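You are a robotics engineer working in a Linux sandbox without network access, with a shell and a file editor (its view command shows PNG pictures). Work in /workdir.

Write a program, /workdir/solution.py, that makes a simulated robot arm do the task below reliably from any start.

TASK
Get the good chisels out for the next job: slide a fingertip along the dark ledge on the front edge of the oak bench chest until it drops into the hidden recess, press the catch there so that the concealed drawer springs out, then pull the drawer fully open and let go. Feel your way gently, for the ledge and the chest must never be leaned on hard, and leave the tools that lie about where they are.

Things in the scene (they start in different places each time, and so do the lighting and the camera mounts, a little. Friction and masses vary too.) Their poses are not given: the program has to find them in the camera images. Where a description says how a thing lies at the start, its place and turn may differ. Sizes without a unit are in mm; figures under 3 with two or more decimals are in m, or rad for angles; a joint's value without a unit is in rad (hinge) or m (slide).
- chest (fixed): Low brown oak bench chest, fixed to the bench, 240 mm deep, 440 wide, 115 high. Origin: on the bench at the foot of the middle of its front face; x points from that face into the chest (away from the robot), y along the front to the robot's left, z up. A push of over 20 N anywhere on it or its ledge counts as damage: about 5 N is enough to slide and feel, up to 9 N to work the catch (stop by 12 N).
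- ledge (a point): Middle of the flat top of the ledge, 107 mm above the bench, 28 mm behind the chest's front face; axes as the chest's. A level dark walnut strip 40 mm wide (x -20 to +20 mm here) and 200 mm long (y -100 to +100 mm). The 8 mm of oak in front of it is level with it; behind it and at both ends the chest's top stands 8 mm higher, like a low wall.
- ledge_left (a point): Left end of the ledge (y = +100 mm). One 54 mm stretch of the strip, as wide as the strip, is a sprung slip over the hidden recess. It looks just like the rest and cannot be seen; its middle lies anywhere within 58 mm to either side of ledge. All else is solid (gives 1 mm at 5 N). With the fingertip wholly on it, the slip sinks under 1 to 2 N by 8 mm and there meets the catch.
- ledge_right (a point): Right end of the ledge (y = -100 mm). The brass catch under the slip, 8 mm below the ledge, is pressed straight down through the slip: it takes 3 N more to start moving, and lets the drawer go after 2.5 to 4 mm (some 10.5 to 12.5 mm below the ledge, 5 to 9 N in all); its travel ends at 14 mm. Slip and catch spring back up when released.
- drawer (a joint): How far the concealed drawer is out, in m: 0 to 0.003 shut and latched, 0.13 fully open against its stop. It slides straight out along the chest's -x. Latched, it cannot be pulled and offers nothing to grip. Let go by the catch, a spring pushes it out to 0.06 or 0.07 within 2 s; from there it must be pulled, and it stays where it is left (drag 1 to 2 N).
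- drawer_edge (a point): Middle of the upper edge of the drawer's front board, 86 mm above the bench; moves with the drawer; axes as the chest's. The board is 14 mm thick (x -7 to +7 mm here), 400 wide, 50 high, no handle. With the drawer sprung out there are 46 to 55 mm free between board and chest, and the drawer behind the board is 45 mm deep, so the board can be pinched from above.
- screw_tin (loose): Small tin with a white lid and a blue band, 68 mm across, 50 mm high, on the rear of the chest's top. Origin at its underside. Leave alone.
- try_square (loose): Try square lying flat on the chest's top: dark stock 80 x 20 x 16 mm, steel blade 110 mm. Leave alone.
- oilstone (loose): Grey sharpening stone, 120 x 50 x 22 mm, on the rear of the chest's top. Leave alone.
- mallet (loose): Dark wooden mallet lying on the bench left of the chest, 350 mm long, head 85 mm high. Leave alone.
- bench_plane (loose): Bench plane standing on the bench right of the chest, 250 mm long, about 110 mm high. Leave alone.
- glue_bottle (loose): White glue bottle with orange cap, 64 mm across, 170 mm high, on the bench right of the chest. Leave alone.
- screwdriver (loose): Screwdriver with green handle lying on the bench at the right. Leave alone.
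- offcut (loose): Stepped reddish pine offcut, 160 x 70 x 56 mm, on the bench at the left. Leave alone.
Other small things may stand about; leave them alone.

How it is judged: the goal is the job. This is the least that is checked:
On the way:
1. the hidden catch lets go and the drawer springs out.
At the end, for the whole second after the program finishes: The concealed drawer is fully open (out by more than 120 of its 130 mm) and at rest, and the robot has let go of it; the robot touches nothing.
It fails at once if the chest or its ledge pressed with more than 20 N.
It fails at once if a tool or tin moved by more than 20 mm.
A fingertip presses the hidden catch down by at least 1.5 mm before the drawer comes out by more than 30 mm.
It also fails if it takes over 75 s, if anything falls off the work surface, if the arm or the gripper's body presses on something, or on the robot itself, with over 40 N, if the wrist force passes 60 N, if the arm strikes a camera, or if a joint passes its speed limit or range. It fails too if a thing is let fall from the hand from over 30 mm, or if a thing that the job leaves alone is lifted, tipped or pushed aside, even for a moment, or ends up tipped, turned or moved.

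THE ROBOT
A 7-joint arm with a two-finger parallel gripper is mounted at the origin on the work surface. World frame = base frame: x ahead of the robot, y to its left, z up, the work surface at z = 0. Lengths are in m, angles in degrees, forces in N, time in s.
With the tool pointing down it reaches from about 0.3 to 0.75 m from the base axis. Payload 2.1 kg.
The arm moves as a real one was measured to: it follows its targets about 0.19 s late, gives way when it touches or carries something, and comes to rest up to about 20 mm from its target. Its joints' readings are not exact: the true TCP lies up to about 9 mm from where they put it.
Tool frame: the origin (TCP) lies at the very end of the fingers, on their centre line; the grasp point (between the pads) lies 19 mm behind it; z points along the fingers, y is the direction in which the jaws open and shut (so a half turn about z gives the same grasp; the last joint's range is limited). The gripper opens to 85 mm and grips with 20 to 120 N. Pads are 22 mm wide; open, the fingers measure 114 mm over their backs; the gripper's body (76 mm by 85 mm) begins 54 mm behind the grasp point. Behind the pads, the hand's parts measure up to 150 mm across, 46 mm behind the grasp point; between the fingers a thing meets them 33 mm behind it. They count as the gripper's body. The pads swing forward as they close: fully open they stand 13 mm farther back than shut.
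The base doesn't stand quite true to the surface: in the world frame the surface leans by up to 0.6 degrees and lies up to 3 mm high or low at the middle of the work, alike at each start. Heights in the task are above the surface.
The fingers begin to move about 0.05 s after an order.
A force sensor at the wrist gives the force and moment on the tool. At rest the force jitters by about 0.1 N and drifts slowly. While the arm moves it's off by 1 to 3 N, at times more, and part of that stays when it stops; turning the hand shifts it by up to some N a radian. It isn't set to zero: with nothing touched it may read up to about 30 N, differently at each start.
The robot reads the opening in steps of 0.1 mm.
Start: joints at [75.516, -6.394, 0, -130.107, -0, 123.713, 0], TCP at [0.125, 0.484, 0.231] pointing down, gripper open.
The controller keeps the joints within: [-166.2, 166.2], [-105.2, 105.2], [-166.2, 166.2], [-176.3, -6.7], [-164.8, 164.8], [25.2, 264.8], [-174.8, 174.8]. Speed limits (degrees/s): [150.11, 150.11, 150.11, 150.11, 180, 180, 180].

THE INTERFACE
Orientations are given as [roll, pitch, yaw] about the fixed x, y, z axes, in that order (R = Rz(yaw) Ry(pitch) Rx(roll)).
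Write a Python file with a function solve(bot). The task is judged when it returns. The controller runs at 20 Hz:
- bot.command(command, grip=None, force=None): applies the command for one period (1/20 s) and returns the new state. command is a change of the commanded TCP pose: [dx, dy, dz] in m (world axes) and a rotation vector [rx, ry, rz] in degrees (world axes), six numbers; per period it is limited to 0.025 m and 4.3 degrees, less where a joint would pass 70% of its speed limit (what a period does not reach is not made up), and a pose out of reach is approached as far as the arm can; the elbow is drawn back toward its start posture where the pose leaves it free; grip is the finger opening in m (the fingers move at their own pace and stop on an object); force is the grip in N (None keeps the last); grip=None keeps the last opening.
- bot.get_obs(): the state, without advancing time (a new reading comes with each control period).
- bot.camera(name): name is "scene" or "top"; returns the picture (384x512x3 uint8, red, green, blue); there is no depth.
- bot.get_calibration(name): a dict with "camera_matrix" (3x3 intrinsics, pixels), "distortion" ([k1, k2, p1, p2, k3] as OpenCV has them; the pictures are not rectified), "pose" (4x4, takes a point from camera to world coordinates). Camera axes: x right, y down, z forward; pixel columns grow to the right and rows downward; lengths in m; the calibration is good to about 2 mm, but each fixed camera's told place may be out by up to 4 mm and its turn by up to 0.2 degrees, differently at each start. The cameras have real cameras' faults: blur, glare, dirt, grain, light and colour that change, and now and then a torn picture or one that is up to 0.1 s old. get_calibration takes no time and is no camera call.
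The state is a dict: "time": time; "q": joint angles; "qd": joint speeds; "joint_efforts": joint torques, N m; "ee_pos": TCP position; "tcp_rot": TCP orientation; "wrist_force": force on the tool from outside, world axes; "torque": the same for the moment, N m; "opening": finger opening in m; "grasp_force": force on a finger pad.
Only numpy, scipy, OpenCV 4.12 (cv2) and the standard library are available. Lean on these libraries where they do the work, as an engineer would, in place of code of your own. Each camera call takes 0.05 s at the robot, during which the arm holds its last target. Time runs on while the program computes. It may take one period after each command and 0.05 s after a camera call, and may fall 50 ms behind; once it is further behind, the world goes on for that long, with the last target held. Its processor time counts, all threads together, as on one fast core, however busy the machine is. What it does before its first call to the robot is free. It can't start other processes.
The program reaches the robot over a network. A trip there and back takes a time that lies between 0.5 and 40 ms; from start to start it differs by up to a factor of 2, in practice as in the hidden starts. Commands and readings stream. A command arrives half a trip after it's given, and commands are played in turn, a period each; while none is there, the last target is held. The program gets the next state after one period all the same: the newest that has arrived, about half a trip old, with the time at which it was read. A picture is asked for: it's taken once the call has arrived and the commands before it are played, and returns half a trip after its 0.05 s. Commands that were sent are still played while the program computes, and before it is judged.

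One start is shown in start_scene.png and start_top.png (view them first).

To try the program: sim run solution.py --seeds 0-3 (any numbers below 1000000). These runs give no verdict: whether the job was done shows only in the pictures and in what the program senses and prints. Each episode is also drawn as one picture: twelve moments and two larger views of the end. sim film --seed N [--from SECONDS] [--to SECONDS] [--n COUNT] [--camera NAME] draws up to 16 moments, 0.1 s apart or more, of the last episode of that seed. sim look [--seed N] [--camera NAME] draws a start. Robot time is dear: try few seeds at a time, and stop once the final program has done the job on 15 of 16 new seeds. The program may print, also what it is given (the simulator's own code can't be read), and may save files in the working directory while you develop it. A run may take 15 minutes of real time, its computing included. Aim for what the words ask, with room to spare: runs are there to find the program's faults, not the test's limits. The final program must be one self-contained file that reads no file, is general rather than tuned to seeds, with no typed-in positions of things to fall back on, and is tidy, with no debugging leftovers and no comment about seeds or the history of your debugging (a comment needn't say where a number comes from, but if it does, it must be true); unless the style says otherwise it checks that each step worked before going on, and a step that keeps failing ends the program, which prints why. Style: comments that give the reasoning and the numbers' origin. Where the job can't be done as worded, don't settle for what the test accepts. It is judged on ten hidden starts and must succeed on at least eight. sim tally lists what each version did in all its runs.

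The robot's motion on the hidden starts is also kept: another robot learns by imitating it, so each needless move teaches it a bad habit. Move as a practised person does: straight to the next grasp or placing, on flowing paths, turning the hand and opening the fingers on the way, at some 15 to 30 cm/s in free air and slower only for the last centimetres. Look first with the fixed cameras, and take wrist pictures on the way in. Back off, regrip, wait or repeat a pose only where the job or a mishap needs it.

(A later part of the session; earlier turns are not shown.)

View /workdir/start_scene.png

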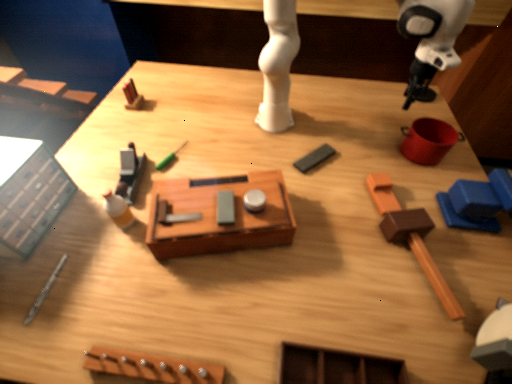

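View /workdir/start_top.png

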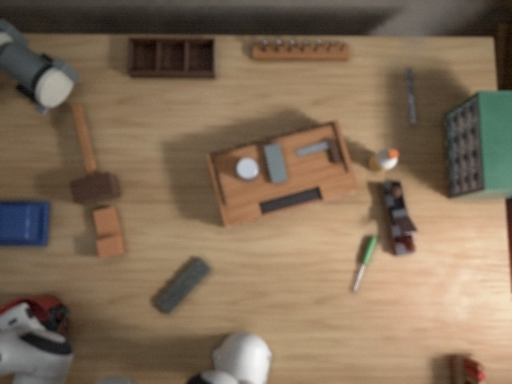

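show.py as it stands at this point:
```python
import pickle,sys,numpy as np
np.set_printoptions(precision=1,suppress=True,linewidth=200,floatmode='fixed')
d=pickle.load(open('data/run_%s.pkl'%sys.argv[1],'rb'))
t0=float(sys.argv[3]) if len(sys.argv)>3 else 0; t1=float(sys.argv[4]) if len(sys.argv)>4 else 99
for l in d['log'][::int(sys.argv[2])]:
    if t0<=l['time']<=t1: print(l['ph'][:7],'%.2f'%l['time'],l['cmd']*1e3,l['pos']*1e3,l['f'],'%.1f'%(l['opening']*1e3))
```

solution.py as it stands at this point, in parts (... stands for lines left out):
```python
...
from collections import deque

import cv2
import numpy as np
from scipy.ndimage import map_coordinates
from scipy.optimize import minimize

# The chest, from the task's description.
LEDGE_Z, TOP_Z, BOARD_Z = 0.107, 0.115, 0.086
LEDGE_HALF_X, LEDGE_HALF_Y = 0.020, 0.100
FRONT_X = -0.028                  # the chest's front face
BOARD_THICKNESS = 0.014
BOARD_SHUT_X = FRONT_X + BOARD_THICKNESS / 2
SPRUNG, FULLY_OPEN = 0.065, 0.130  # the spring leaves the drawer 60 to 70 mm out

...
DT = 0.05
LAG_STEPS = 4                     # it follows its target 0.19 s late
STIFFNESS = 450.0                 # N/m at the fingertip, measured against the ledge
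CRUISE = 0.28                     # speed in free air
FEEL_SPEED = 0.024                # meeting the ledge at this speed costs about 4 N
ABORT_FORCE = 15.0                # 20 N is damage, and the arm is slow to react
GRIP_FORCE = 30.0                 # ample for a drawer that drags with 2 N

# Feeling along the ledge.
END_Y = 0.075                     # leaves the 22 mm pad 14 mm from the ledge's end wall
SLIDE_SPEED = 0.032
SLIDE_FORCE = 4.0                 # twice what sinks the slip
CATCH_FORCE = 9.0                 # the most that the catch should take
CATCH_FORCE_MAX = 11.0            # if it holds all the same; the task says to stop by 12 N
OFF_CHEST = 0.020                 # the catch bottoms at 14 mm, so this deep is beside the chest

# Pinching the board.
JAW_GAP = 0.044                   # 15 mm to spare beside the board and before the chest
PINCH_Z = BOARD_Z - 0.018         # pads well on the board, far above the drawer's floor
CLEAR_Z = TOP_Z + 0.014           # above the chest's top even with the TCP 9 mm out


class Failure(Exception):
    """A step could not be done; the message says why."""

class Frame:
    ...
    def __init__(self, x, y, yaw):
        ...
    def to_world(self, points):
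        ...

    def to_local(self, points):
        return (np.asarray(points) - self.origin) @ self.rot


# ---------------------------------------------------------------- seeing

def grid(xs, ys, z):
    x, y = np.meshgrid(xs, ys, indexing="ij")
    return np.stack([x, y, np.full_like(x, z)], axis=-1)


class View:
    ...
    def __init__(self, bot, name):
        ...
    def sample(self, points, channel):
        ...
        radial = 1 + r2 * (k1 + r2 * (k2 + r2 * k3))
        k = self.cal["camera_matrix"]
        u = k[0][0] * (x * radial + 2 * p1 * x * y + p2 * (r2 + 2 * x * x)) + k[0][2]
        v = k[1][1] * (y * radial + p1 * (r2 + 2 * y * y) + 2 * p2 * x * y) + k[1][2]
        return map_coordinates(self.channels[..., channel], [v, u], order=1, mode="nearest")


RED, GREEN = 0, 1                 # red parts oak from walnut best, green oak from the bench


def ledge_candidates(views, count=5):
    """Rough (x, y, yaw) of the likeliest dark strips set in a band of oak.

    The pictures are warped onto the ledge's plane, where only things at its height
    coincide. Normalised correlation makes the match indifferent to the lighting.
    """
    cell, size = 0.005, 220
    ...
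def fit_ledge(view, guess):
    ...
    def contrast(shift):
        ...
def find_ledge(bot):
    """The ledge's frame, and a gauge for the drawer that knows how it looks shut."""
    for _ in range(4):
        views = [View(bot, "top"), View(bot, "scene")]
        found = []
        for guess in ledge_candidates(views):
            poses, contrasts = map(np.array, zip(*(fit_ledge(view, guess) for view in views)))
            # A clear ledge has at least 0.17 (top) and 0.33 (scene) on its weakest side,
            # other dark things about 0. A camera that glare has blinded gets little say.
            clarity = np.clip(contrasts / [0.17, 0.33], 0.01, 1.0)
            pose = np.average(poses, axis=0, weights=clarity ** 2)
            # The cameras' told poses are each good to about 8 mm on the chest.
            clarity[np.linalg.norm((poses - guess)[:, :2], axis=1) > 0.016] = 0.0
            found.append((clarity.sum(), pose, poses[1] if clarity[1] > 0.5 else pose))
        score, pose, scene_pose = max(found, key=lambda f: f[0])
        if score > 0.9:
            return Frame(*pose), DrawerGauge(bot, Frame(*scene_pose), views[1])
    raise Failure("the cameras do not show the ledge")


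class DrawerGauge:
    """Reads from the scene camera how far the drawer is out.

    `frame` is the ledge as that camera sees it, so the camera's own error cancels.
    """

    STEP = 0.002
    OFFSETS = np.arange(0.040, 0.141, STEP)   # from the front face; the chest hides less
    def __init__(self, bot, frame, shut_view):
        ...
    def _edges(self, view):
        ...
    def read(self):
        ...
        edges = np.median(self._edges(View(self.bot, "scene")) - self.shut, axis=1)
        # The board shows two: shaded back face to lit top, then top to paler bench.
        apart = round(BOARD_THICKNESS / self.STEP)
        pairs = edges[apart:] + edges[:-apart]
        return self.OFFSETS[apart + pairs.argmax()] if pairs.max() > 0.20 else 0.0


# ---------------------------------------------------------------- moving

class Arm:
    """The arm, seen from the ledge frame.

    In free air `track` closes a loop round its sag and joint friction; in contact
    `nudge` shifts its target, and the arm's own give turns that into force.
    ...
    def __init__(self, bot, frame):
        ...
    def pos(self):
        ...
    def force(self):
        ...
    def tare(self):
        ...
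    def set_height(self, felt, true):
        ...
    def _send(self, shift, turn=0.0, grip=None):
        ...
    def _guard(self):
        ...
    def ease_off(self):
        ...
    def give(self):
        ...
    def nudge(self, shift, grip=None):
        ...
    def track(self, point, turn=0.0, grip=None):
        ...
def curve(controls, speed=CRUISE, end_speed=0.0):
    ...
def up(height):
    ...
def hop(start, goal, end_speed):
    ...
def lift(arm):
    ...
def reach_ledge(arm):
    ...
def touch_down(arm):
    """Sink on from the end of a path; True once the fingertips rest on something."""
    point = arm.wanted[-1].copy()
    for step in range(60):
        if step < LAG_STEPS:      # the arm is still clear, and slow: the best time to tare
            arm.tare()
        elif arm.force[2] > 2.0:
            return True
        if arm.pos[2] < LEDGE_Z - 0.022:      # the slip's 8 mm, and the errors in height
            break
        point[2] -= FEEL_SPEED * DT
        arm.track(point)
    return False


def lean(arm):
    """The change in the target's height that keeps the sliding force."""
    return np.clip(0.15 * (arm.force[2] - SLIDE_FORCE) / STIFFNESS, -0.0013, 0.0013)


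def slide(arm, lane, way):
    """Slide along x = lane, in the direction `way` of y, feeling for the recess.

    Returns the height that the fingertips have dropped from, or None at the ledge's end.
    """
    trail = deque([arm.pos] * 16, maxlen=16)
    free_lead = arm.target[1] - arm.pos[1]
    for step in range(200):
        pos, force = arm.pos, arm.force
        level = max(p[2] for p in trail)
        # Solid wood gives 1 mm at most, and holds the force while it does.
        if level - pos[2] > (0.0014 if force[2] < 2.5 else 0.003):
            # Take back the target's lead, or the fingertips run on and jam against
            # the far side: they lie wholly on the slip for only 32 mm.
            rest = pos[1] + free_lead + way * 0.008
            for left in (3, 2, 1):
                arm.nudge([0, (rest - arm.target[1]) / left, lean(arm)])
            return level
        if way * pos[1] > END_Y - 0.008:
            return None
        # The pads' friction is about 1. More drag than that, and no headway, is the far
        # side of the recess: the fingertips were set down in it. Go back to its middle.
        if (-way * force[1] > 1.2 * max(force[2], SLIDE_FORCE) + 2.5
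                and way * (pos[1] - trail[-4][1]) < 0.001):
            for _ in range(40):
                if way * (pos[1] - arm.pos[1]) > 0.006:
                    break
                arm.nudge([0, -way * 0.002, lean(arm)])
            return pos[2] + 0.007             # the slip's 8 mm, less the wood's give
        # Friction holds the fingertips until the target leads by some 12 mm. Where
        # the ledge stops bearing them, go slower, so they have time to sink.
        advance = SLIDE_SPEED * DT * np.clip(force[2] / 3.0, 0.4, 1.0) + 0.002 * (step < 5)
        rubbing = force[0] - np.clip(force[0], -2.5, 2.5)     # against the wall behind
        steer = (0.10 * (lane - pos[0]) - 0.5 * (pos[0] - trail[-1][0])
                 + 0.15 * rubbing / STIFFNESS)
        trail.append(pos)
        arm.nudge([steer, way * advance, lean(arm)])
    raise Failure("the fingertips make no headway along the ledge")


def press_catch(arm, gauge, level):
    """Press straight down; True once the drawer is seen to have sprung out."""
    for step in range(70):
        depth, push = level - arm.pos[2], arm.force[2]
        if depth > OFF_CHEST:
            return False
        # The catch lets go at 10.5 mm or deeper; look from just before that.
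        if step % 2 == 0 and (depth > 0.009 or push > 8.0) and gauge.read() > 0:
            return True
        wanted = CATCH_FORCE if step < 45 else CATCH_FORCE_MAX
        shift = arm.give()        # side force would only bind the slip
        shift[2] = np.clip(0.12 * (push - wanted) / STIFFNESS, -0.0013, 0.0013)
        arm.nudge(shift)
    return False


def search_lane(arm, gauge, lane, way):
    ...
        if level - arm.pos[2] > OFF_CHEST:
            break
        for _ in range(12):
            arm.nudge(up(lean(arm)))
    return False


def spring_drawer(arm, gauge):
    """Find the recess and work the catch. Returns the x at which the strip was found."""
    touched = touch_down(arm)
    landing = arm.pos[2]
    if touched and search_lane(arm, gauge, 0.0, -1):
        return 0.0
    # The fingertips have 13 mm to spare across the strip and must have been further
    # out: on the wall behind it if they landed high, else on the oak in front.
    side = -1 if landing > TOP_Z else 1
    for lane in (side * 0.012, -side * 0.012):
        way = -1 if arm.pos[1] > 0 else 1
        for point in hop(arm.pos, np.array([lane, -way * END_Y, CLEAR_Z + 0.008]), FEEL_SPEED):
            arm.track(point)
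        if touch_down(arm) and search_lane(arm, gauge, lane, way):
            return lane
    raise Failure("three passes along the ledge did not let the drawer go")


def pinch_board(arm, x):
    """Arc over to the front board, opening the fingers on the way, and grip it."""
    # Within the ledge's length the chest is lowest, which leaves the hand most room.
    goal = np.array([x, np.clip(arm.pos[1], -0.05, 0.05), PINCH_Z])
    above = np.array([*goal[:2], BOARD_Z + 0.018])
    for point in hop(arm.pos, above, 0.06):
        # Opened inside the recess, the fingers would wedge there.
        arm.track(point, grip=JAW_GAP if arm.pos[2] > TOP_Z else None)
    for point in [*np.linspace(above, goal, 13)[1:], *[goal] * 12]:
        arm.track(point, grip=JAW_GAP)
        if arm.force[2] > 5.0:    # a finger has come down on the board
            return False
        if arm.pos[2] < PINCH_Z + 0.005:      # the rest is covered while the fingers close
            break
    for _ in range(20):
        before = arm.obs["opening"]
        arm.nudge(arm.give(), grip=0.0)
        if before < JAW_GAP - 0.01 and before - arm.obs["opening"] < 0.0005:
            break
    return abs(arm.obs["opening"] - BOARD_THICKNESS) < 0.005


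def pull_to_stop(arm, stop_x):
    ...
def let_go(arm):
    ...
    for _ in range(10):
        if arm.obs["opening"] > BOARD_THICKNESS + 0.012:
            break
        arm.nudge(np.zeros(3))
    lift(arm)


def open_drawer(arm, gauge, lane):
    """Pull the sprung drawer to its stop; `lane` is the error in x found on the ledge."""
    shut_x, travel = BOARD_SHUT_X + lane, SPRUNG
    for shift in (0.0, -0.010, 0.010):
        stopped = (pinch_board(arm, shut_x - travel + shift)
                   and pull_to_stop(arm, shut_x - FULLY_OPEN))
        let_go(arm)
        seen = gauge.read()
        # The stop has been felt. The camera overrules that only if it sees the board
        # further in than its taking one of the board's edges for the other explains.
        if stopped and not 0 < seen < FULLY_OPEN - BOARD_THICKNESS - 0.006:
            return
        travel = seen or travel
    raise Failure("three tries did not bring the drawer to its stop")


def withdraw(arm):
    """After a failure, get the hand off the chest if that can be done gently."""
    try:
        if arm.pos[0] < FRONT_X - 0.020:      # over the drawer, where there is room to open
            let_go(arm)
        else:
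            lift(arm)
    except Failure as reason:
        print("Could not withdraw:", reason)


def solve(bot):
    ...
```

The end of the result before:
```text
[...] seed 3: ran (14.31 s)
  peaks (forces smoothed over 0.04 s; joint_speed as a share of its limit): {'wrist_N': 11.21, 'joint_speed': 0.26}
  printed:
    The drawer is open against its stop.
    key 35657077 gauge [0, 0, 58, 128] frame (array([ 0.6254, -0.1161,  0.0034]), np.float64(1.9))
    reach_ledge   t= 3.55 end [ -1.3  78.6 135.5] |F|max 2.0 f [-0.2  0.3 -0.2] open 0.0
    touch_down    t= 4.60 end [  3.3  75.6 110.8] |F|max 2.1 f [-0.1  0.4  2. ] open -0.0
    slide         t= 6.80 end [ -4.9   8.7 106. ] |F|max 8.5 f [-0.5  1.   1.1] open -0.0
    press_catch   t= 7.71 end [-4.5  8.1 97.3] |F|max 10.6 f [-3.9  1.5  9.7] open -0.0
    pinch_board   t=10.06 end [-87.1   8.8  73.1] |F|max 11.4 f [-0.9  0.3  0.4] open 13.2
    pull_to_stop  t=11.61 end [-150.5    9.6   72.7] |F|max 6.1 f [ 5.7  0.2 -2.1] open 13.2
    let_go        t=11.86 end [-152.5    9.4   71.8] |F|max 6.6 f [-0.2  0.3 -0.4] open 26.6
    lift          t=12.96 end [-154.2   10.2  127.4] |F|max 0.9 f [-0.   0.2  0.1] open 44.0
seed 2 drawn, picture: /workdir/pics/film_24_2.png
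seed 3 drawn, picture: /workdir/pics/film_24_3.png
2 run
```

```bash
cd /workdir; cat > dr2.py <<'E'
import pickle,sys,numpy as np,cv2,solution as S
rows=[]
for f in sys.argv[1:]:
    d=pickle.load(open(f,'rb'))
    class B:
        def get_calibration(s,n): return d['cals'][n]
        def camera(s,n): return s.im[n]
    b=B(); b.im={p[1]:p[3] for p in d['pics'][:2]}
    F,g=S.find_ledge(b); tiles=[]
    pr=[p for p in d['pics'] if p[0]=='press_catch']; op=[p for p in d['pics'] if p[0]=='open_drawer']
    for ph,n,t,im in [d['pics'][1]]+pr[-1:]+op[:1]:
        b.im[n]=im; v=S.View(b,'scene'); P=F.to_world(S.grid(np.arange(.0,-.2,-.001),np.arange(.24,-.24,-.001),.086))
        p=(np.stack([v.sample(P,c) for c in(2,1,0)],-1)*np.array(cv2.mean(im)[2::-1])).clip(0,255).astype('u1').copy()
        e=np.median(g._edges(v)-g.shut,axis=1)
        cv2.polylines(p,[np.c_[30+e*60,(g.OFFSETS+.028)*1e3].astype(int)],False,(255,255,0))
        for x in(-.028,-.093,-.158): cv2.line(p,(0,int(-x/.001)),(20,int(-x/.001)),(0,255,0))
        tiles.append(p)
    while len(tiles)<3: tiles.append(tiles[0]*0)
    rows.append(np.hstack(tiles))
cv2.imwrite('pics/dr.png',np.vstack(rows))
E
python3 dr2.py data/run_*; python3 show.py 34330998 1 3.1 11.5;  python3 show.py 34330998 1 18.8 20
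```

View /workdir/pics/dr.png

```text
reach_l 3.11 [ -9.5  86.5 154.2] [-36.8  77.3 170.5] [0.6 0.2 0.1] 0.0
reach_l 3.16 [ -6.3  86.1 150.6] [-30.2  77.2 166.3] [ 0.9 -0.2  0.5] 0.0
reach_l 3.21 [ -3.3  85.7 147.0] [-24.4  77.2 161.9] [ 0.9 -0.6 -0.1] 0.0
reach_l 3.26 [ -1.1  85.3 143.6] [-19.3  77.1 157.6] [ 0.7 -0.5 -0.4] 0.0
reach_l 3.31 [  0.6  85.0 140.5] [-15.0  77.1 153.3] [ 1.3 -0.4  0.2] 0.0
reach_l 3.36 [  2.1  84.6 137.5] [-11.3  77.0 149.2] [ 0.7 -0.2  0.1] 0.0
reach_l 3.41 [  2.9  84.3 135.2] [ -8.4  76.9 145.2] [0.3 0.0 0.1] 0.0
reach_l 3.46 [  3.4  84.1 133.4] [ -6.2  76.8 141.5] [ 0.5  0.1 -0.1] 0.0
reach_l 3.51 [  3.9  83.9 131.8] [ -4.4  76.8 138.1] [0.7 0.1 0.1] 0.0
reach_l 3.56 [  4.1  83.6 130.7] [ -3.2  76.8 135.2] [ 0.5  0.3 -0.4] 0.0
touch_d 3.61 [  4.2  83.4 129.3] [ -2.4  76.9 132.7] [-0.1 -0.3 -0.1] 0.0
touch_d 3.66 [  4.3  83.1 128.0] [ -1.9  77.1 130.7] [-0.2 -0.4 -0.4] 0.0
touch_d 3.71 [  4.4  82.8 126.8] [ -1.7  77.3 129.2] [-0.2 -0.1  0.1] 0.0
touch_d 3.76 [  4.5  82.5 125.6] [ -1.6  77.6 128.0] [-0.5 -0.1  0.1] 0.0
touch_d 3.81 [  4.7  82.1 124.4] [ -1.5  77.8 127.0] [-0.6  0.1  0.4] 0.0
touch_d 3.86 [  4.8  81.7 123.2] [ -1.5  78.1 126.2] [-0.2 -0.1  0.6] 0.0
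touch_d 3.91 [  5.0  81.2 122.0] [ -1.4  78.3 125.5] [-0.4  0.1  0.5] 0.0
touch_d 3.96 [  5.1  80.8 120.8] [ -1.2  78.5 124.8] [-0.2  0.0  0.3] 0.0
touch_d 4.01 [  5.2  80.3 119.6] [ -1.0  78.6 123.9] [-0.0  0.4  0.2] 0.0
touch_d 4.06 [  5.2  79.9 118.4] [ -0.8  78.6 123.1] [0.2 0.2 0.0] 0.0
touch_d 4.11 [  5.2  79.5 117.2] [ -0.5  78.5 122.1] [-0.2 -0.0  0.4] 0.0
touch_d 4.16 [  5.1  79.1 116.0] [ -0.2  78.5 121.0] [-0.6 -0.4  0.4] 0.0
touch_d 4.21 [  5.0  78.7 114.8] [  0.0  78.5 119.9] [-0.6 -0.0  0.5] 0.0
touch_d 4.26 [  4.9  78.4 113.6] [  0.3  78.3 118.7] [0.1 0.2 0.3] 0.0
touch_d 4.31 [  4.8  78.1 112.4] [  0.6  78.2 117.5] [-0.0  0.1  0.2] 0.0
touch_d 4.36 [  4.6  77.8 111.2] [  0.9  78.1 116.3] [-0.2 -0.1  0.2] 0.0
touch_d 4.41 [  4.4  77.5 110.0] [  1.2  78.0 115.1] [-0.2  0.0  0.4] 0.0
touch_d 4.46 [  4.1  77.2 108.8] [  1.4  77.9 114.0] [-0.5  0.2  0.4] 0.0
touch_d 4.51 [  3.9  76.9 107.5] [  1.6  77.9 112.8] [-0.7 -0.1  0.5] 0.0
touch_d 4.56 [  3.6  76.6 106.4] [  1.8  77.8 111.7] [-0.2  0.2  0.3] 0.0
touch_d 4.61 [  3.4  76.3 105.2] [  1.9  77.8 110.6] [-0.3 -0.0  2.0] -0.0
touch_d 4.66 [  3.1  76.0 104.0] [  1.9  77.8 109.9] [-1.0 -0.6  4.0] -0.0
slide 4.71 [  2.9  72.4 104.0] [  1.9  77.8 109.7] [-1.4 -0.9  5.1] -0.0
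slide 4.76 [  2.7  68.8 104.4] [  2.0  77.8 109.5] [-1.8 -0.5  5.6] -0.0
slide 4.81 [  2.5  65.2 104.9] [  2.0  77.7 109.4] [-2.5  0.6  6.1] -0.0
slide 4.86 [  2.3  61.6 105.6] [  2.1  77.6 109.2] [-2.6  1.7  6.4] -0.0
slide 4.91 [  2.0  58.0 106.4] [  2.1  77.5 109.3] [-2.7  2.8  5.8] -0.0
slide 4.96 [  1.8  56.4 107.0] [  2.1  77.4 109.5] [-2.6  4.2  4.7] -0.0
slide 5.01 [  1.5  54.8 107.3] [  2.1  76.9 109.7] [-1.6  4.2  3.8] -0.0
slide 5.06 [  1.3  53.2 107.2] [  2.4  75.7 109.8] [-1.5  3.8  3.6] -0.0
slide 5.11 [  0.9  51.6 107.1] [  2.8  73.7 109.8] [-0.8  3.6  3.4] -0.0
slide 5.16 [  0.4  50.0 106.9] [  3.3  71.6 109.8] [-1.1  3.5  4.0] -0.0
slide 5.21 [ -0.1  48.4 106.9] [  3.7  69.5 109.8] [-0.9  3.4  3.7] -0.0
slide 5.26 [ -0.7  46.8 106.8] [  3.9  67.5 109.9] [-0.7  3.9  4.0] -0.0
slide 5.31 [ -1.2  45.2 106.8] [  4.1  65.6 109.8] [-0.9  3.9  3.4] -0.0
slide 5.36 [ -1.7  43.6 106.6] [  4.1  63.9 109.8] [-0.6  3.7  3.8] -0.0
slide 5.41 [ -2.1  42.0 106.6] [  4.1  62.2 109.8] [-0.8  3.9  4.0] -0.0
slide 5.46 [ -2.5  40.4 106.6] [  4.0  60.6 109.8] [-0.1  3.6  3.7] -0.0
slide 5.51 [ -2.9  38.8 106.5] [  3.9  59.1 109.8] [-0.4  3.4  3.9] -0.0
slide 5.56 [ -3.2  37.2 106.4] [  3.7  57.5 109.8] [-0.4  3.7  4.2] -0.0
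slide 5.61 [ -3.5  35.6 106.5] [  3.5  56.0 109.8] [-0.0  3.8  4.0] -0.0
slide 5.66 [ -3.7  34.0 106.5] [  3.3  54.4 109.8] [0.1 3.7 3.7] -0.0
slide 5.71 [ -4.0  32.4 106.4] [  3.1  52.8 109.8] [0.6 3.9 4.1] -0.0
slide 5.76 [ -4.2  30.8 106.4] [  2.8  51.2 109.8] [0.5 3.7 4.1] -0.0
slide 5.81 [ -4.3  29.2 106.4] [  2.6  49.6 109.8] [0.2 3.8 3.8] -0.0
slide 5.86 [ -4.5  27.6 106.4] [  2.4  47.9 109.8] [0.4 3.3 4.0] -0.0
slide 5.91 [ -4.6  26.0 106.4] [  2.2  46.3 109.8] [0.3 3.7 4.1] -0.0
slide 5.96 [ -4.7  24.4 106.4] [  2.0  44.7 109.8] [-0.2  3.7  3.8] -0.0
slide 6.01 [ -4.8  22.8 106.3] [  1.8  43.1 109.8] [0.0 3.7 3.8] -0.0
slide 6.06 [ -4.9  21.2 106.3] [  1.6  41.5 109.8] [0.0 3.6 4.2] -0.0
slide 6.11 [ -5.0  19.6 106.3] [  1.4  39.9 109.8] [0.0 3.9 4.0] -0.0
slide 6.16 [ -5.0  18.0 106.3] [  1.2  38.3 109.8] [0.0 4.0 4.0] -0.0
slide 6.21 [ -5.1  16.4 106.3] [  1.1  36.8 109.8] [0.0 3.8 3.9] -0.0
slide 6.26 [ -5.1  14.8 106.3] [  1.0  35.2 109.8] [0.5 3.6 4.0] -0.0
slide 6.31 [ -5.1  13.2 106.3] [  0.8  33.6 109.8] [0.1 4.0 3.7] -0.0
slide 6.36 [ -5.1  11.6 106.2] [  0.7  32.0 109.8] [-0.3  3.8  3.8] -0.0
slide 6.41 [ -5.1  10.0 106.1] [  0.6  30.5 109.8] [-0.1  3.8  3.8] -0.0
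slide 6.46 [ -5.1   8.4 106.1] [  0.5  28.9 109.8] [-0.4  3.9  4.1] -0.0
slide 6.51 [ -5.1   6.8 106.1] [  0.4  27.3 109.8] [-0.2  3.7  4.2] -0.0
slide 6.56 [ -5.1   5.2 106.2] [  0.3  25.8 109.8] [0.1 4.1 3.9] -0.0
slide 6.61 [ -5.1   3.6 106.1] [  0.3  24.3 109.8] [-0.2  3.8  3.7] -0.0
slide 6.66 [ -5.1   2.0 106.0] [  0.2  22.8 109.8] [-0.2  3.7  3.9] -0.0
slide 6.71 [ -5.1   0.4 106.0] [  0.1  21.2 109.8] [0.1 4.3 3.7] -0.0
slide 6.76 [ -5.1  -1.2 105.9] [  0.1  19.6 109.8] [0.1 4.4 4.0] -0.0
slide 6.81 [ -5.1  -2.8 105.9] [  0.1  18.0 109.8] [0.2 4.5 4.5] -0.0
slide 6.86 [ -5.1  -4.4 106.1] [  0.0  16.5 109.8] [-0.2  4.4  4.4] -0.0
slide 6.91 [ -5.0  -6.0 106.2] [  0.0  14.9 109.8] [-0.5  4.1  4.3] -0.0
slide 6.96 [ -5.0  -7.6 106.4] [ -0.0  13.4 109.8] [-0.4  4.3  4.3] -0.0
slide 7.01 [ -5.0  -9.2 106.5] [  0.0  11.7 109.9] [-0.1  4.1  4.2] -0.0
slide 7.06 [ -5.0 -10.8 106.5] [ -0.1  10.0 109.9] [-0.3  4.1  4.0] -0.0
slide 7.11 [ -5.0 -12.4 106.6] [ -0.1   8.3 109.9] [-0.3  4.1  4.3] -0.0
slide 7.16 [ -5.0 -14.0 106.7] [ -0.1   6.6 109.9] [-0.2  4.0  4.3] -0.0
slide 7.21 [ -5.0 -15.6 106.7] [ -0.1   4.9 109.9] [-0.5  4.0  4.2] -0.0
slide 7.26 [ -5.0 -17.2 106.8] [ -0.1   3.2 109.9] [-0.4  3.7  4.1] -0.0
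slide 7.31 [ -4.9 -18.8 106.8] [ -0.1   1.5 109.9] [-0.3  3.5  4.2] -0.0
slide 7.36 [ -4.9 -20.4 106.9] [ -0.1  -0.4 109.9] [-0.6  3.7  4.0] -0.0
slide 7.41 [ -4.9 -22.0 106.9] [ -0.1  -2.4 109.9] [-0.3  3.3  3.9] -0.0
slide 7.46 [ -4.9 -23.6 106.9] [ -0.1  -4.2 109.8] [-0.3  3.4  3.8] -0.0
slide 7.51 [ -4.9 -25.2 106.8] [ -0.0  -6.0 109.8] [-0.1  3.5  3.6] -0.0
slide 7.56 [ -4.9 -26.8 106.7] [  0.0  -7.8 109.8] [-0.2  3.3  4.0] -0.0
slide 7.61 [ -5.0 -28.4 106.7] [ -0.0  -9.5 109.7] [-0.0  3.4  4.4] -0.0
slide 7.66 [ -4.9 -30.0 106.8] [  0.0 -11.3 109.7] [0.0 3.4 3.9] -0.0
slide 7.71 [ -5.0 -31.6 106.8] [  0.0 -13.0 109.6] [-0.2  3.1  3.5] -0.0
slide 7.76 [ -5.0 -33.2 106.6] [ -0.0 -14.8 109.5] [-0.6  1.2  1.5] -0.0
slide 7.81 [ -5.0 -34.0 105.8] [ -0.4 -18.0 108.5] [-0.4  0.6  1.5] -0.0
slide 7.86 [ -5.0 -31.9 104.9] [ -1.0 -21.6 107.0] [-0.5  0.2  1.4] -0.0
slide 7.91 [ -5.0 -29.9 104.0] [ -1.2 -24.6 105.5] [-0.2  0.1  1.2] -0.0
slide 7.96 [ -5.0 -27.8 103.1] [ -1.5 -26.7 104.2] [-0.1  0.2  1.4] -0.0
press_c 8.01 [ -5.0 -27.8 101.8] [ -1.6 -27.4 103.5] [0.5 0.4 1.4] 0.0
press_c 8.06 [ -4.9 -27.7 100.5] [ -1.7 -27.3 103.3] [ 0.6 -0.7  1.8] 0.0
press_c 8.11 [ -4.8 -27.8  99.2] [ -1.8 -27.2 103.1] [ 0.8 -1.1  2.9] 0.0
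press_c 8.16 [ -4.6 -28.0  97.9] [ -1.8 -27.2 103.1] [ 0.2 -1.1  3.4] 0.0
press_c 8.21 [ -4.6 -28.2  96.6] [ -1.8 -27.2 103.1] [-0.1 -1.3  4.1] 0.0
press_c 8.26 [ -4.6 -28.5  95.3] [ -1.8 -27.2 103.0] [-0.5 -1.3  5.0] -0.0
press_c 8.31 [ -4.7 -28.7  94.3] [ -1.8 -27.2 102.9] [-0.5 -1.2  5.1] -0.0
press_c 8.36 [ -4.8 -28.9  93.2] [ -1.8 -27.2 102.7] [-0.4 -1.2  5.2] -0.0
press_c 8.41 [ -4.9 -29.1  92.2] [ -1.8 -27.3 102.3] [ 0.0 -0.9  5.5] -0.0
press_c 8.46 [ -4.9 -29.3  91.3] [ -1.8 -27.2 102.0] [ 0.3 -0.6  5.3] -0.0
press_c 8.51 [ -4.8 -29.4  90.3] [ -1.8 -27.2 101.6] [ 0.2 -0.9  5.4] -0.0
press_c 8.56 [ -4.8 -29.5  89.3] [ -1.8 -27.2 101.2] [ 0.4 -0.6  4.8] -0.0
press_c 8.61 [ -4.7 -29.6  88.2] [ -1.9 -27.3 100.7] [ 0.7 -0.5  4.3] 0.0
press_c 8.66 [ -4.6 -29.7  87.0] [ -1.9 -27.3 100.1] [ 0.9 -0.1  3.7] 0.0
press_c 8.77 [ -4.4 -29.7  85.7] [ -1.8 -27.2  98.4] [ 0.3 -0.6  5.6] 0.0
press_c 8.82 [ -4.4 -29.9  84.8] [ -1.8 -27.2  98.0] [ 0.5 -0.5  6.1] 0.0
press_c 8.92 [ -4.3 -29.9  84.0] [ -1.8 -27.2  97.6] [ 0.2 -0.5  6.3] -0.0
press_c 8.97 [ -4.3 -30.0  83.3] [ -1.8 -27.3  97.4] [ 0.1 -0.4  6.3] -0.0
pinch_b 9.07 [ -4.2 -30.4  87.5] [ -1.8 -27.3  94.0] [ 0.1 -0.5  6.7] -0.0
pinch_b 9.12 [ -4.2 -30.6  94.1] [ -1.8 -27.3  93.9] [-0.8 -0.5  8.0] -0.0
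pinch_b 9.17 [ -4.2 -30.8 100.8] [ -1.8 -27.2  94.0] [-0.6 -0.5  6.5] -0.0
pinch_b 9.22 [ -4.5 -30.8 108.0] [ -1.6 -27.1  94.5] [-2.0 -1.1  5.6] -0.0
pinch_b 9.27 [ -5.8 -30.9 115.9] [ -1.5 -27.1  95.6] [-2.5 -1.5  4.9] -0.0
pinch_b 9.32 [ -9.1 -31.0 123.6] [ -1.6 -27.1  97.8] [-1.9 -1.3  3.9] -0.0
pinch_b 9.37 [-14.8 -31.0 129.3] [ -1.7 -27.1 101.2] [-0.6 -0.4  0.7] -0.0
pinch_b 9.42 [-22.0 -31.1 132.8] [ -1.9 -27.0 105.4] [ 0.3 -0.7  0.5] 0.0
pinch_b 9.47 [-29.8 -31.1 134.8] [ -2.7 -26.6 110.4] [ 0.6  0.1 -0.1] 0.0
pinch_b 9.52 [-37.5 -31.4 136.1] [ -4.7 -25.8 115.6] [ 0.9 -0.6  0.0] 0.0
pinch_b 9.57 [-44.8 -31.9 136.7] [ -8.3 -24.7 120.3] [1.3 0.3 0.4] 0.0
pinch_b 9.62 [-52.1 -32.6 137.4] [-13.2 -23.8 124.3] [ 0.6 -0.2  0.5] 5.9
pinch_b 9.67 [-59.4 -33.3 137.6] [-19.4 -23.2 127.2] [0.3 0.6 0.8] 13.3
pinch_b 9.72 [-67.4 -34.0 137.7] [-26.6 -23.2 129.2] [0.8 0.4 1.0] 20.8
pinch_b 9.77 [-74.2 -34.5 136.3] [-34.5 -23.8 130.4] [ 0.3 -0.1  0.2] 28.3
pinch_b 9.82 [-80.2 -34.6 133.8] [-43.0 -24.7 131.0] [ 0.2 -0.5 -0.3] 35.7
pinch_b 9.87 [-84.4 -34.5 129.9] [-51.6 -26.0 131.1] [-0.5 -0.0  0.3] 42.9
pinch_b 9.92 [-86.5 -34.2 125.4] [-60.2 -27.3 130.8] [-0.5 -0.6  0.7] 44.0
pinch_b 9.97 [-87.5 -33.6 121.1] [-68.3 -28.7 129.8] [-0.5 -0.6  1.3] 44.0
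pinch_b 10.02 [-88.0 -32.9 117.0] [-75.0 -29.7 128.1] [-1.6 -0.0  1.2] 44.0
pinch_b 10.07 [-88.5 -32.2 113.2] [-80.0 -30.4 125.7] [-0.9 -0.3  1.2] 44.0
pinch_b 10.12 [-88.5 -31.6 109.6] [-83.5 -30.9 122.6] [-0.6 -0.3  0.1] 44.0
pinch_b 10.17 [-88.1 -31.0 108.9] [-86.0 -31.4 119.2] [-0.4 -0.0  0.2] 44.0
pinch_b 10.22 [-87.5 -30.3 105.8] [-87.7 -32.0 116.0] [-0.5 -0.2  0.1] 44.0
pinch_b 10.27 [-86.7 -29.6 102.7] [-88.9 -32.6 113.2] [-0.3 -0.3 -0.1] 44.0
pinch_b 10.32 [-86.1 -28.7  99.6] [-89.3 -32.9 110.8] [-0.3 -0.2 -0.3] 44.0
pinch_b 10.37 [-85.6 -28.0  96.8] [-89.1 -32.8 108.7] [-0.4 -0.4  0.3] 44.0
pinch_b 10.42 [-85.3 -27.4  93.7] [-88.6 -32.5 106.4] [-0.4 -0.3  0.5] 44.0
pinch_b 10.47 [-85.2 -27.0  90.8] [-88.0 -32.1 103.9] [-0.4 -0.2  0.2] 44.0
pinch_b 10.52 [-85.2 -26.6  87.8] [-87.6 -31.8 101.1] [-0.2  0.2  0.3] 44.0
pinch_b 10.57 [-85.2 -26.2  84.7] [-87.3 -31.4  98.2] [-0.2 -0.0 -0.0] 44.0
pinch_b 10.62 [-85.2 -25.9  81.7] [-87.1 -31.0  95.1] [-0.1  0.2  0.1] 44.0
pinch_b 10.67 [-85.2 -25.7  78.7] [-87.0 -30.6  91.9] [-0.2  0.4 -0.0] 44.0
pinch_b 10.72 [-85.1 -25.4  75.8] [-86.9 -30.2  88.7] [-0.3  0.6  0.2] 44.0
pinch_b 10.77 [-85.0 -25.3  72.7] [-86.9 -29.8  85.5] [-0.1  0.1  0.1] 44.0
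pinch_b 10.82 [-85.0 -25.1  72.8] [-86.8 -29.5  82.3] [ 0.1 -0.3  0.3] 44.0
pinch_b 10.87 [-84.9 -25.0  72.7] [-86.8 -29.2  79.2] [-0.1 -0.2  0.1] 44.0
pinch_b 10.92 [-84.8 -24.9  72.7] [-86.9 -29.2  76.4] [-0.1 -0.1  0.3] 44.0
pinch_b 10.97 [-84.7 -24.7  72.8] [-87.1 -29.2  74.1] [-0.4  0.2 -0.2] 44.0
pinch_b 11.02 [-84.5 -24.5  72.7] [-87.3 -29.2  72.5] [-0.2 -0.2 -0.0] 44.0
pinch_b 11.07 [-84.5 -24.6  72.7] [-87.4 -29.3  71.5] [-0.3 -0.2  0.0] 44.0
pinch_b 11.12 [-84.6 -24.6  72.7] [-87.5 -29.3  71.2] [-0.3  0.0 -0.0] 38.0
pinch_b 11.17 [-84.6 -24.6  72.7] [-87.5 -29.3  71.2] [-0.2  0.1  0.4] 30.7
pinch_b 11.22 [-84.7 -24.6  72.8] [-87.4 -29.3  71.2] [-0.4  0.1  0.3] 23.2
pinch_b 11.27 [-84.7 -24.6  72.8] [-87.0 -29.0  71.3] [ 1.2 -0.7 -0.5] 15.8
pinch_b 11.32 [-84.5 -24.7  72.7] [-86.7 -29.0  71.6] [-0.4 -1.1  1.6] 13.3
pinch_b 11.37 [-84.6 -24.9  73.0] [-86.7 -29.1  71.5] [-0.7 -0.8  0.7] 13.3
pull_to 11.42 [-86.6 -25.0  73.1] [-86.7 -29.1  71.5] [-0.8 -0.7  1.0] 13.3
pull_to 11.47 [-90.6 -25.1  73.3] [-86.7 -29.1  71.5] [-0.8 -0.9  0.9] 13.3
pinch_b 18.82 [-152.2  -31.0  111.0] [-148.6  -32.2  124.3] [-0.8  0.7  0.4] 44.0
pinch_b 18.87 [-151.7  -30.2  107.8] [-150.4  -33.1  121.1] [-0.4  0.3 -0.1] 44.0
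pinch_b 18.92 [-151.0  -29.2  104.5] [-151.5  -33.9  118.1] [-0.7 -0.3  0.0] 44.0
pinch_b 18.97 [-150.4  -28.3  101.8] [-151.9  -34.2  115.3] [-0.9  0.2 -0.1] 44.0
pinch_b 19.02 [-150.0  -27.4   98.6] [-151.9  -34.2  112.5] [-0.5 -0.1 -0.3] 44.0
pinch_b 19.07 [-149.8  -26.7   95.8] [-151.6  -33.8  109.7] [-0.6 -0.6  0.1] 44.0
pinch_b 19.12 [-149.7  -26.1   92.8] [-151.0  -33.3  106.8] [ 0.1 -0.1  0.6] 44.0
pinch_b 19.17 [-149.7  -25.7   89.7] [-150.6  -32.8  103.7] [-0.4 -0.0  0.5] 44.0
pinch_b 19.22 [-149.6  -25.4   86.7] [-150.3  -32.3  100.5] [-0.0 -0.2  0.3] 44.0
pinch_b 19.27 [-149.6  -25.0   83.8] [-150.2  -31.8   97.3] [ 0.1 -0.4  0.4] 44.0
pinch_b 19.32 [-149.5  -24.8   80.7] [-150.1  -31.3   94.0] [-0.1  0.1  0.2] 44.0
pinch_b 19.37 [-149.4  -24.6   77.8] [-150.1  -30.8   90.8] [-0.2  0.0  0.1] 44.0
pinch_b 19.42 [-149.3  -24.4   74.7] [-150.2  -30.3   87.6] [-0.2 -0.1 -0.3] 44.0
pinch_b 19.47 [-149.2  -24.4   74.8] [-150.2  -29.8   84.5] [-0.2  0.2  0.3] 44.0
pinch_b 19.52 [-149.0  -24.3   74.9] [-149.2  -29.3   83.2] [-1.4 -9.6 20.3] 44.0
pinch_b 19.57 [-150.4  -33.7   94.7] [-148.0  -29.6   83.8] [-0.8 -0.7  3.8] 44.0
pinch_b 19.62 [-151.4  -40.1  108.2] [-147.8  -29.5   83.8] [-1.3 -2.5  5.9] 44.0
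pinch_b 19.67 [-152.0  -44.4  117.2] [-147.5  -29.5   84.5] [-0.1  0.3 -0.6] 44.0
pinch_b 19.72 [-152.0  -44.4  117.2] [-147.4  -30.3   86.5] [ 0.0  0.1 -1.0] 44.0
pinch_b 19.77 [-152.0  -44.4  117.2] [-147.5  -32.2   90.4] [-0.3  0.2 -0.7] 44.0
pinch_b 19.82 [-152.0  -44.4  117.2] [-147.0  -33.9   95.8] [ 0.1 -0.2  0.0] 44.0
let_go 19.87 [-152.0  -44.4  117.2] [-146.3  -34.9  101.6] [-0.4 -0.1  0.4] 44.0
let_go 19.92 [-151.9  -44.4  117.2] [-145.7  -35.6  106.7] [-0.5 -0.3  0.5] 44.0
let_go 19.97 [-151.9  -44.4  117.2] [-145.5  -36.0  110.7] [-0.2 -0.1  0.4] 44.0
```

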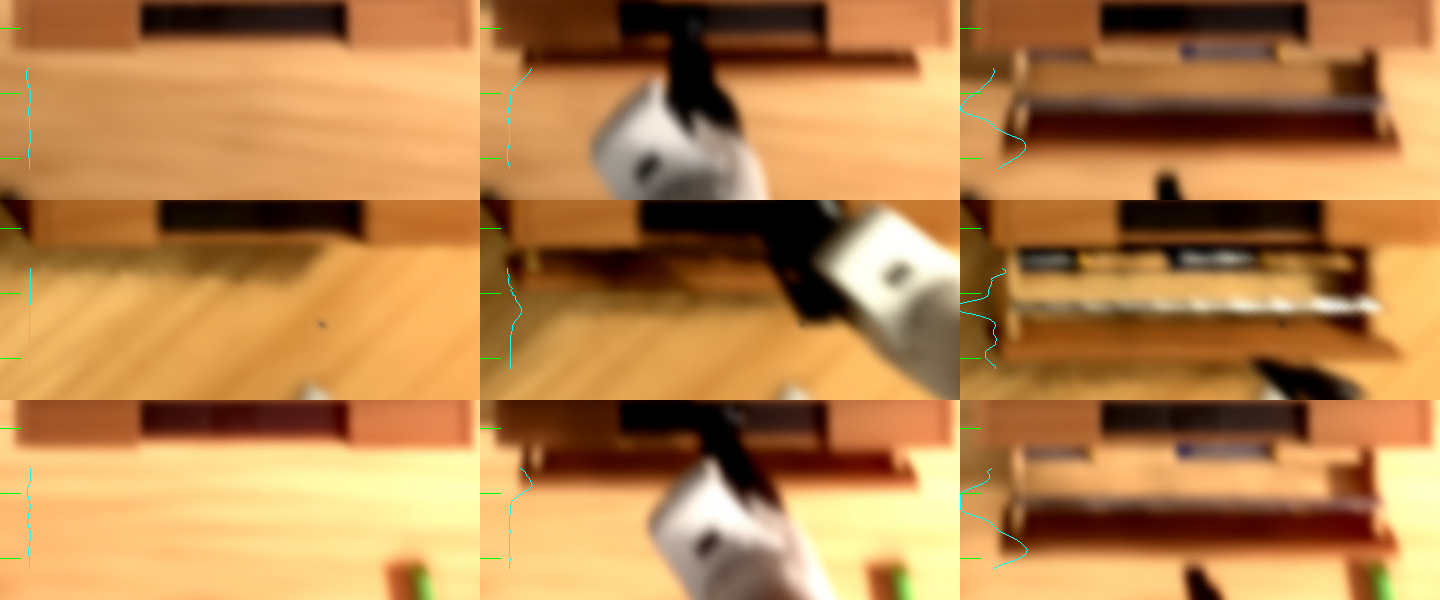

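```bash
cd /workdir; python3 - <<'E'
s=open('solution.py').read()
def rep(a,b,new):
    global s
    i=s.index(a); j=s.index(b,i); s=s[:i]+new+s[j:]
rep('class DrawerGauge:','# ---------------------------------------------------------------- moving','''class DrawerWatch:
    """Tells from the scene camera whether the drawer has sprung out.

    `frame` is the ledge as that camera sees it, so the camera's own error cancels.
    """

    def __init__(self, bot, frame, shut_view):
        self.bot = bot
        ys = np.linspace(-0.19, 0.19, 39)
        # Seen from behind, a board 60 to 70 mm out covers the first band, not the second.
        self.bands = frame.to_world([grid(FRONT_X - np.linspace(near, far, 5), ys, BOARD_Z)
                                     for near, far in ((0.042, 0.054), (0.080, 0.092))])
        self.shut = self._excess_red(shut_view)

    def _excess_red(self, view):
        """How much redder the first band is than the second, at each y.

        Oak is redder than the bench whether either lies in light or shade.
        """
        red, green = (view.sample(self.bands, c).mean(axis=1) + 0.05 for c in (RED, GREEN))
        redness = np.log(red / green)
        return redness[0] - redness[1]

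    def sprung(self):
        # The median along the board passes over the stretch that the hand hides.
        return np.median(self._excess_red(View(self.bot, "scene")) - self.shut) > 0.08


''')
s=s.replace('DrawerGauge','DrawerWatch').replace('gauge','watch').replace("a watch for the drawer that knows how it looks shut","a watch on the drawer that knows how it looks shut")
s=s.replace("RED, GREEN = 0, 1                 # red parts oak from walnut best, green oak from the bench\n\n\n","")
s=s.replace("def grid(xs","RED, GREEN = 0, 1                 # oak and walnut differ most in red\n\n\ndef grid(xs")
s=s.replace("OFF_CHEST = 0.020                 # the catch bottoms at 14 mm, so this deep is beside the chest\n","LOWEST_Z = LEDGE_Z - 0.028        # the catch's 14 mm and the errors in height; lower is thin air\n")
s=s.replace("LEDGE_Z, TOP_Z, BOARD_Z = 0.107, 0.115, 0.086","LEDGE_Z, CATCH_Z, TOP_Z, BOARD_Z = 0.107, 0.099, 0.115, 0.086")
s=s.replace("PINCH_Z = BOARD_Z - 0.018 ","PINCH_Z = BOARD_Z - 0.020 ")
s=s.replace("JAW_GAP = 0.044","DIP_SPEED = 0.035                 # a finger that hit the board faster would knock hard\nJAW_GAP = 0.044")
s=s.replace("LEDGE_Z - 0.022:      # the slip's 8 mm, and the errors in height","LOWEST_Z:")
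s=s.replace("    Returns the height that the fingertips have dropped from, or None at the ledge's end.\n","    True once the fingertips have dropped, False at the ledge's end.\n")
s=s.replace("""        level = max(p[2] for p in trail)
        # Solid wood gives 1 mm at most, and holds the force while it does.
        if level - pos[2] >""","""        sunk = max(p[2] for p in trail) - pos[2]
        # Solid wood gives 1 mm at most, and holds the force while it does.
        if sunk >""")
s=s.replace("            return level\n","            return True\n").replace("            return None\n","            return False\n").replace("            return pos[2] + 0.007             # the slip's 8 mm, less the wood's give\n","            return True\n")
rep('def press_catch','def spring_drawer','''def press_catch(arm, watch):
    """Press straight down; True once the catch has let the drawer go."""
    catch_z, travel, sprung = None, 0.0, False
    for step in range(70):
        z, push = arm.pos[2], arm.force[2]
        if z < LOWEST_Z:
            return False
        if catch_z is None and push > 3.5:    # more than the slip alone can bear
            catch_z = z
        if catch_z is not None:
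            travel = max(travel, catch_z - z)
        # The catch lets go after 2.5 to 4 mm; look from a little before that.
        if step % 2 == 0 and (travel > 0.002 or push > 8.0) and watch.sprung():
            sprung = True
            break
        # Past 4 mm, just keep it down while the drawer comes out.
        wanted = CATCH_FORCE_MAX if step >= 45 else 6.0 if travel > 0.004 else CATCH_FORCE
        shift = arm.give()        # side force would only bind the slip
        shift[2] = np.clip(0.12 * (push - wanted) / STIFFNESS, -0.0013, 0.0013)
        arm.nudge(shift)
    # If the camera cannot tell, go by feel: solid wood gives under 2 mm here.
    # The pinch then shows whether the board is really there.
    if catch_z is not None and (sprung or travel > 0.003):
        arm.set_height(catch_z, CATCH_Z)
        return True
    return False


def search_lane(arm, watch, lane, way):
    """One pass along the ledge; True if it lets the drawer go."""
    for _ in range(2):            # the first drop may be a step down from the end wall
        if not slide(arm, lane, way):
            break
        if press_catch(arm, watch):
            return True
        if arm.pos[2] < LOWEST_Z:
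            break
        for _ in range(12):
            arm.nudge(up(lean(arm)))
    return False


''')
rep("    above = np.array([*goal[:2], BOARD_Z + 0.018])","        arm.track(point, grip=JAW_GAP)\n",'''    above = np.array([*goal[:2], BOARD_Z + 0.006])
    for point in hop(arm.pos, above, DIP_SPEED):
        # Opened inside the recess, the fingers would wedge there.
        arm.track(point, grip=JAW_GAP if arm.pos[2] > TOP_Z else None)
    for step in range(1, 30):
        point = np.maximum(above - up(step * DIP_SPEED * DT), goal)
''')
s=s.replace("if arm.force[2] > 5.0:    # a finger","if arm.force[2] > 4.0:    # a finger").replace("PINCH_Z + 0.005:","PINCH_Z + 0.006:")
rep('def open_drawer','def withdraw','''def open_drawer(arm, lane):
    """Pull the sprung drawer to its stop; `lane` is the error in x found on the ledge."""
    board_x, stop_x = BOARD_SHUT_X + lane - SPRUNG, BOARD_SHUT_X + lane - FULLY_OPEN
    shifts = [-0.010, 0.010]      # where to try next after a pinch that misses
    x = board_x
    for _ in range(3):
        if pinch_board(arm, x):
            stopped = pull_to_stop(arm, stop_x)
            x = board_x = max(arm.pos[0], stop_x)     # the drawer stays where it is left
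            reason = "the drawer did not come to its stop"
        else:
            stopped = False
            x = board_x + (shifts.pop(0) if shifts else 0.0)
            reason = "the fingers did not get hold of the drawer's board"
        let_go(arm)
        if stopped:
            if np.linalg.norm(arm.force) > 5.0:       # the sensor drifts by up to 3 N
                raise Failure("the hand still touches something after letting go")
            return
    raise Failure(f"{reason} in three tries")


''')
s=s.replace("open_drawer(arm, watch, spring_drawer(arm, watch))","lane = spring_drawer(arm, watch)\n        open_drawer(arm, lane)")
open('solution.py','w').write(s)
w=open('wrap.txt').read()
i=w.index('_read = '); j=w.index('class _Spy')
w=w[:i]+'''_seen = []
_ex = DrawerWatch._excess_red
def _r(self, v):
    e=_ex(self, v)
    if hasattr(self,'shut'): _seen.append(round(float(np.median(e-self.shut)),2))
    return e
DrawerWatch._excess_red=_r
'''+w[j:]
w=w.replace("'follow',","'sprung',").replace("    finally:\n","    finally:\n        s.camera('scene'); s.camera('top')\n")
open('wrap.txt','w').write(w)
E
cat > gauge.py <<'E'
import pickle,sys,glob,numpy as np,solution as S
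for f in sys.argv[1:]:
    d=pickle.load(open(f,'rb'))
    class B:
        def get_calibration(s,n): return d['cals'][n]
        def camera(s,n): return s.im[n]
    b=B(); b.im={p[1]:p[3] for p in d['pics'][:2]}
    F,g=S.find_ledge(b); out=[]
    for ph,n,t,im in d['pics'][2:]:
        if ph!='press_catch': continue
        b.im[n]=im; e=g._excess_red(S.View(b,'scene'))-g.shut
        out.append('%.2f/%.2f'%(np.median(e),np.percentile(e,65)))
    print(f[9:-4],*out)
E
python3 gauge.py data/run_*;  cat solution.py wrap.txt > dev.py; sim run dev.py --seeds 0-2
```

```text
33427825 0.03/0.05 0.03/0.05 0.16/0.19
34330998 -0.00/0.00 0.00/0.01 0.23/0.33
35657077 0.01/0.02 0.01/0.01 0.52/0.69
seed 0: ran (12.97 s, 0.11 s of it while the program computed)
  peaks (forces smoothed over 0.04 s; joint_speed as a share of its limit): {'wrist_N': 8.27, 'joint_speed': 0.3}
  printed:
    The drawer is open against its stop.
    key 34869593 gauge [0.12] frame (array([ 0.6007, -0.0067,  0.0025]), np.float64(11.5))
    reach_ledge   t= 3.31 end [ -1.   78.4 134.7] |F|max 2.1 f [ 0.  -0.4 -0.7] open 0.0
    touch_down    t= 4.46 end [  3.3  75.8 108.8] |F|max 3.9 f [-0.8  0.3  3.8] open -0.0
    slide         t= 5.56 end [ -0.5  42.4 105.1] |F|max 8.7 f [0.  1.5 1.6] open -0.0
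    press_catch   t= 6.16 end [-0.6 40.1 99.2] |F|max 6.3 f [-0.6  1.3  4.5] open -0.0
    pinch_board   t= 8.76 end [-86.3  40.6  70.2] |F|max 6.8 f [-0.8 -0.1  0.8] open 13.3
    pull_to_stop  t=10.21 end [-147.2   40.8   69.9] |F|max 9.2 f [ 5.9  0.1 -0.8] open 13.3
    let_go        t=10.46 end [-149.7   40.6   68.6] |F|max 6.9 f [-0.2  0.4  0. ] open 26.6
    lift          t=11.56 end [-150.9   41.3  127. ] |F|max 1.1 f [-0.1  0.2  0.4] open 44.0
seed 1: ran (15.07 s, 0.12 s of it while the program computed)
  peaks (forces smoothed over 0.04 s; joint_speed as a share of its limit): {'wrist_N': 7.85, 'joint_speed': 0.34}
  printed:
    The drawer is open against its stop.
    key 33363733 gauge [0.0, 0.01, 0.3] frame (array([ 0.676 , -0.0041,  0.0038]), np.float64(20.8))
    reach_ledge   t= 3.52 end [ -0.2  77.8 132.4] |F|max 2.0 f [-0.   0.3 -0.4] open 0.0
    touch_down    t= 4.62 end [  3.4  75.  109.3] |F|max 4.1 f [-0.8  0.4  4. ] open -0.0
    slide         t= 7.02 end [ -1.6   0.9 104.8] |F|max 8.2 f [0.2 0.3 1.6] open -0.0
    press_catch   t= 8.03 end [-1.9  0.2 96.5] |F|max 8.1 f [-0.8  0.2  8.1] open -0.0
    pinch_board   t=10.68 end [-87.8   1.2  70.5] |F|max 8.3 f [-0.5 -0.1  0. ] open 13.2
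    pull_to_stop  t=12.32 end [-152.8    2.4   70.3] |F|max 9.5 f [ 5.8  0.4 -0.4] open 13.2
    let_go        t=12.57 end [-154.6    2.4   69.4] |F|max 6.3 f [-0.2  0.3  0.7] open 26.6
    lift          t=13.68 end [-156.5    3.4  129.5] |F|max 1.3 f [-0.  -0.   0.5] open 44.0
seed 2: ran (16.0 s, 0.19 s of it while the program computed)
  peaks (forces smoothed over 0.04 s; joint_speed as a share of its limit): {'wrist_N': 7.72, 'joint_speed': 0.22}
  printed:
    The drawer is open against its stop.
    key 34330998 gauge [0.0, -0.0, 0.19] frame (array([ 0.5569, -0.0933,  0.004 ]), np.float64(-42.1))
    reach_ledge   t= 3.69 end [ -3.1  76.8 135.2] |F|max 1.5 f [ 0.4 -0.4 -0. ] open 0.0
    touch_down    t= 4.79 end [  1.9  77.8 109.9] |F|max 3.7 f [-0.9 -0.1  3.6] open -0.0
    slide         t= 8.14 end [ -1.5 -28.5 103.2] |F|max 7.2 f [-0.   0.8  1.3] open -0.0
    press_catch   t= 9.05 end [ -1.6 -28.3  98.2] |F|max 5.9 f [ 0.5 -0.1  5.9] open 0.0
    pinch_board   t=11.70 end [-86.5 -29.6  70.5] |F|max 5.9 f [-0.9 -1.1  0.9] open 13.3
    pull_to_stop  t=13.25 end [-149.3  -29.    69.8] |F|max 6.0 f [ 5.6  0.  -2. ] open 13.2
    let_go        t=13.50 end [-151.4  -29.1   68.9] |F|max 6.9 f [-0.2 -0.   0. ] open 26.6
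    lift          t=14.60 end [-152.6  -29.8  127.7] |F|max 1.0 f [-0.1  0.3  0. ] open 44.0
seed 0 drawn, picture: /workdir/pics/film_27_0.png
seed 1 drawn, picture: /workdir/pics/film_27_1.png
seed 2 drawn, picture: /workdir/pics/film_27_2.png
3 run
```

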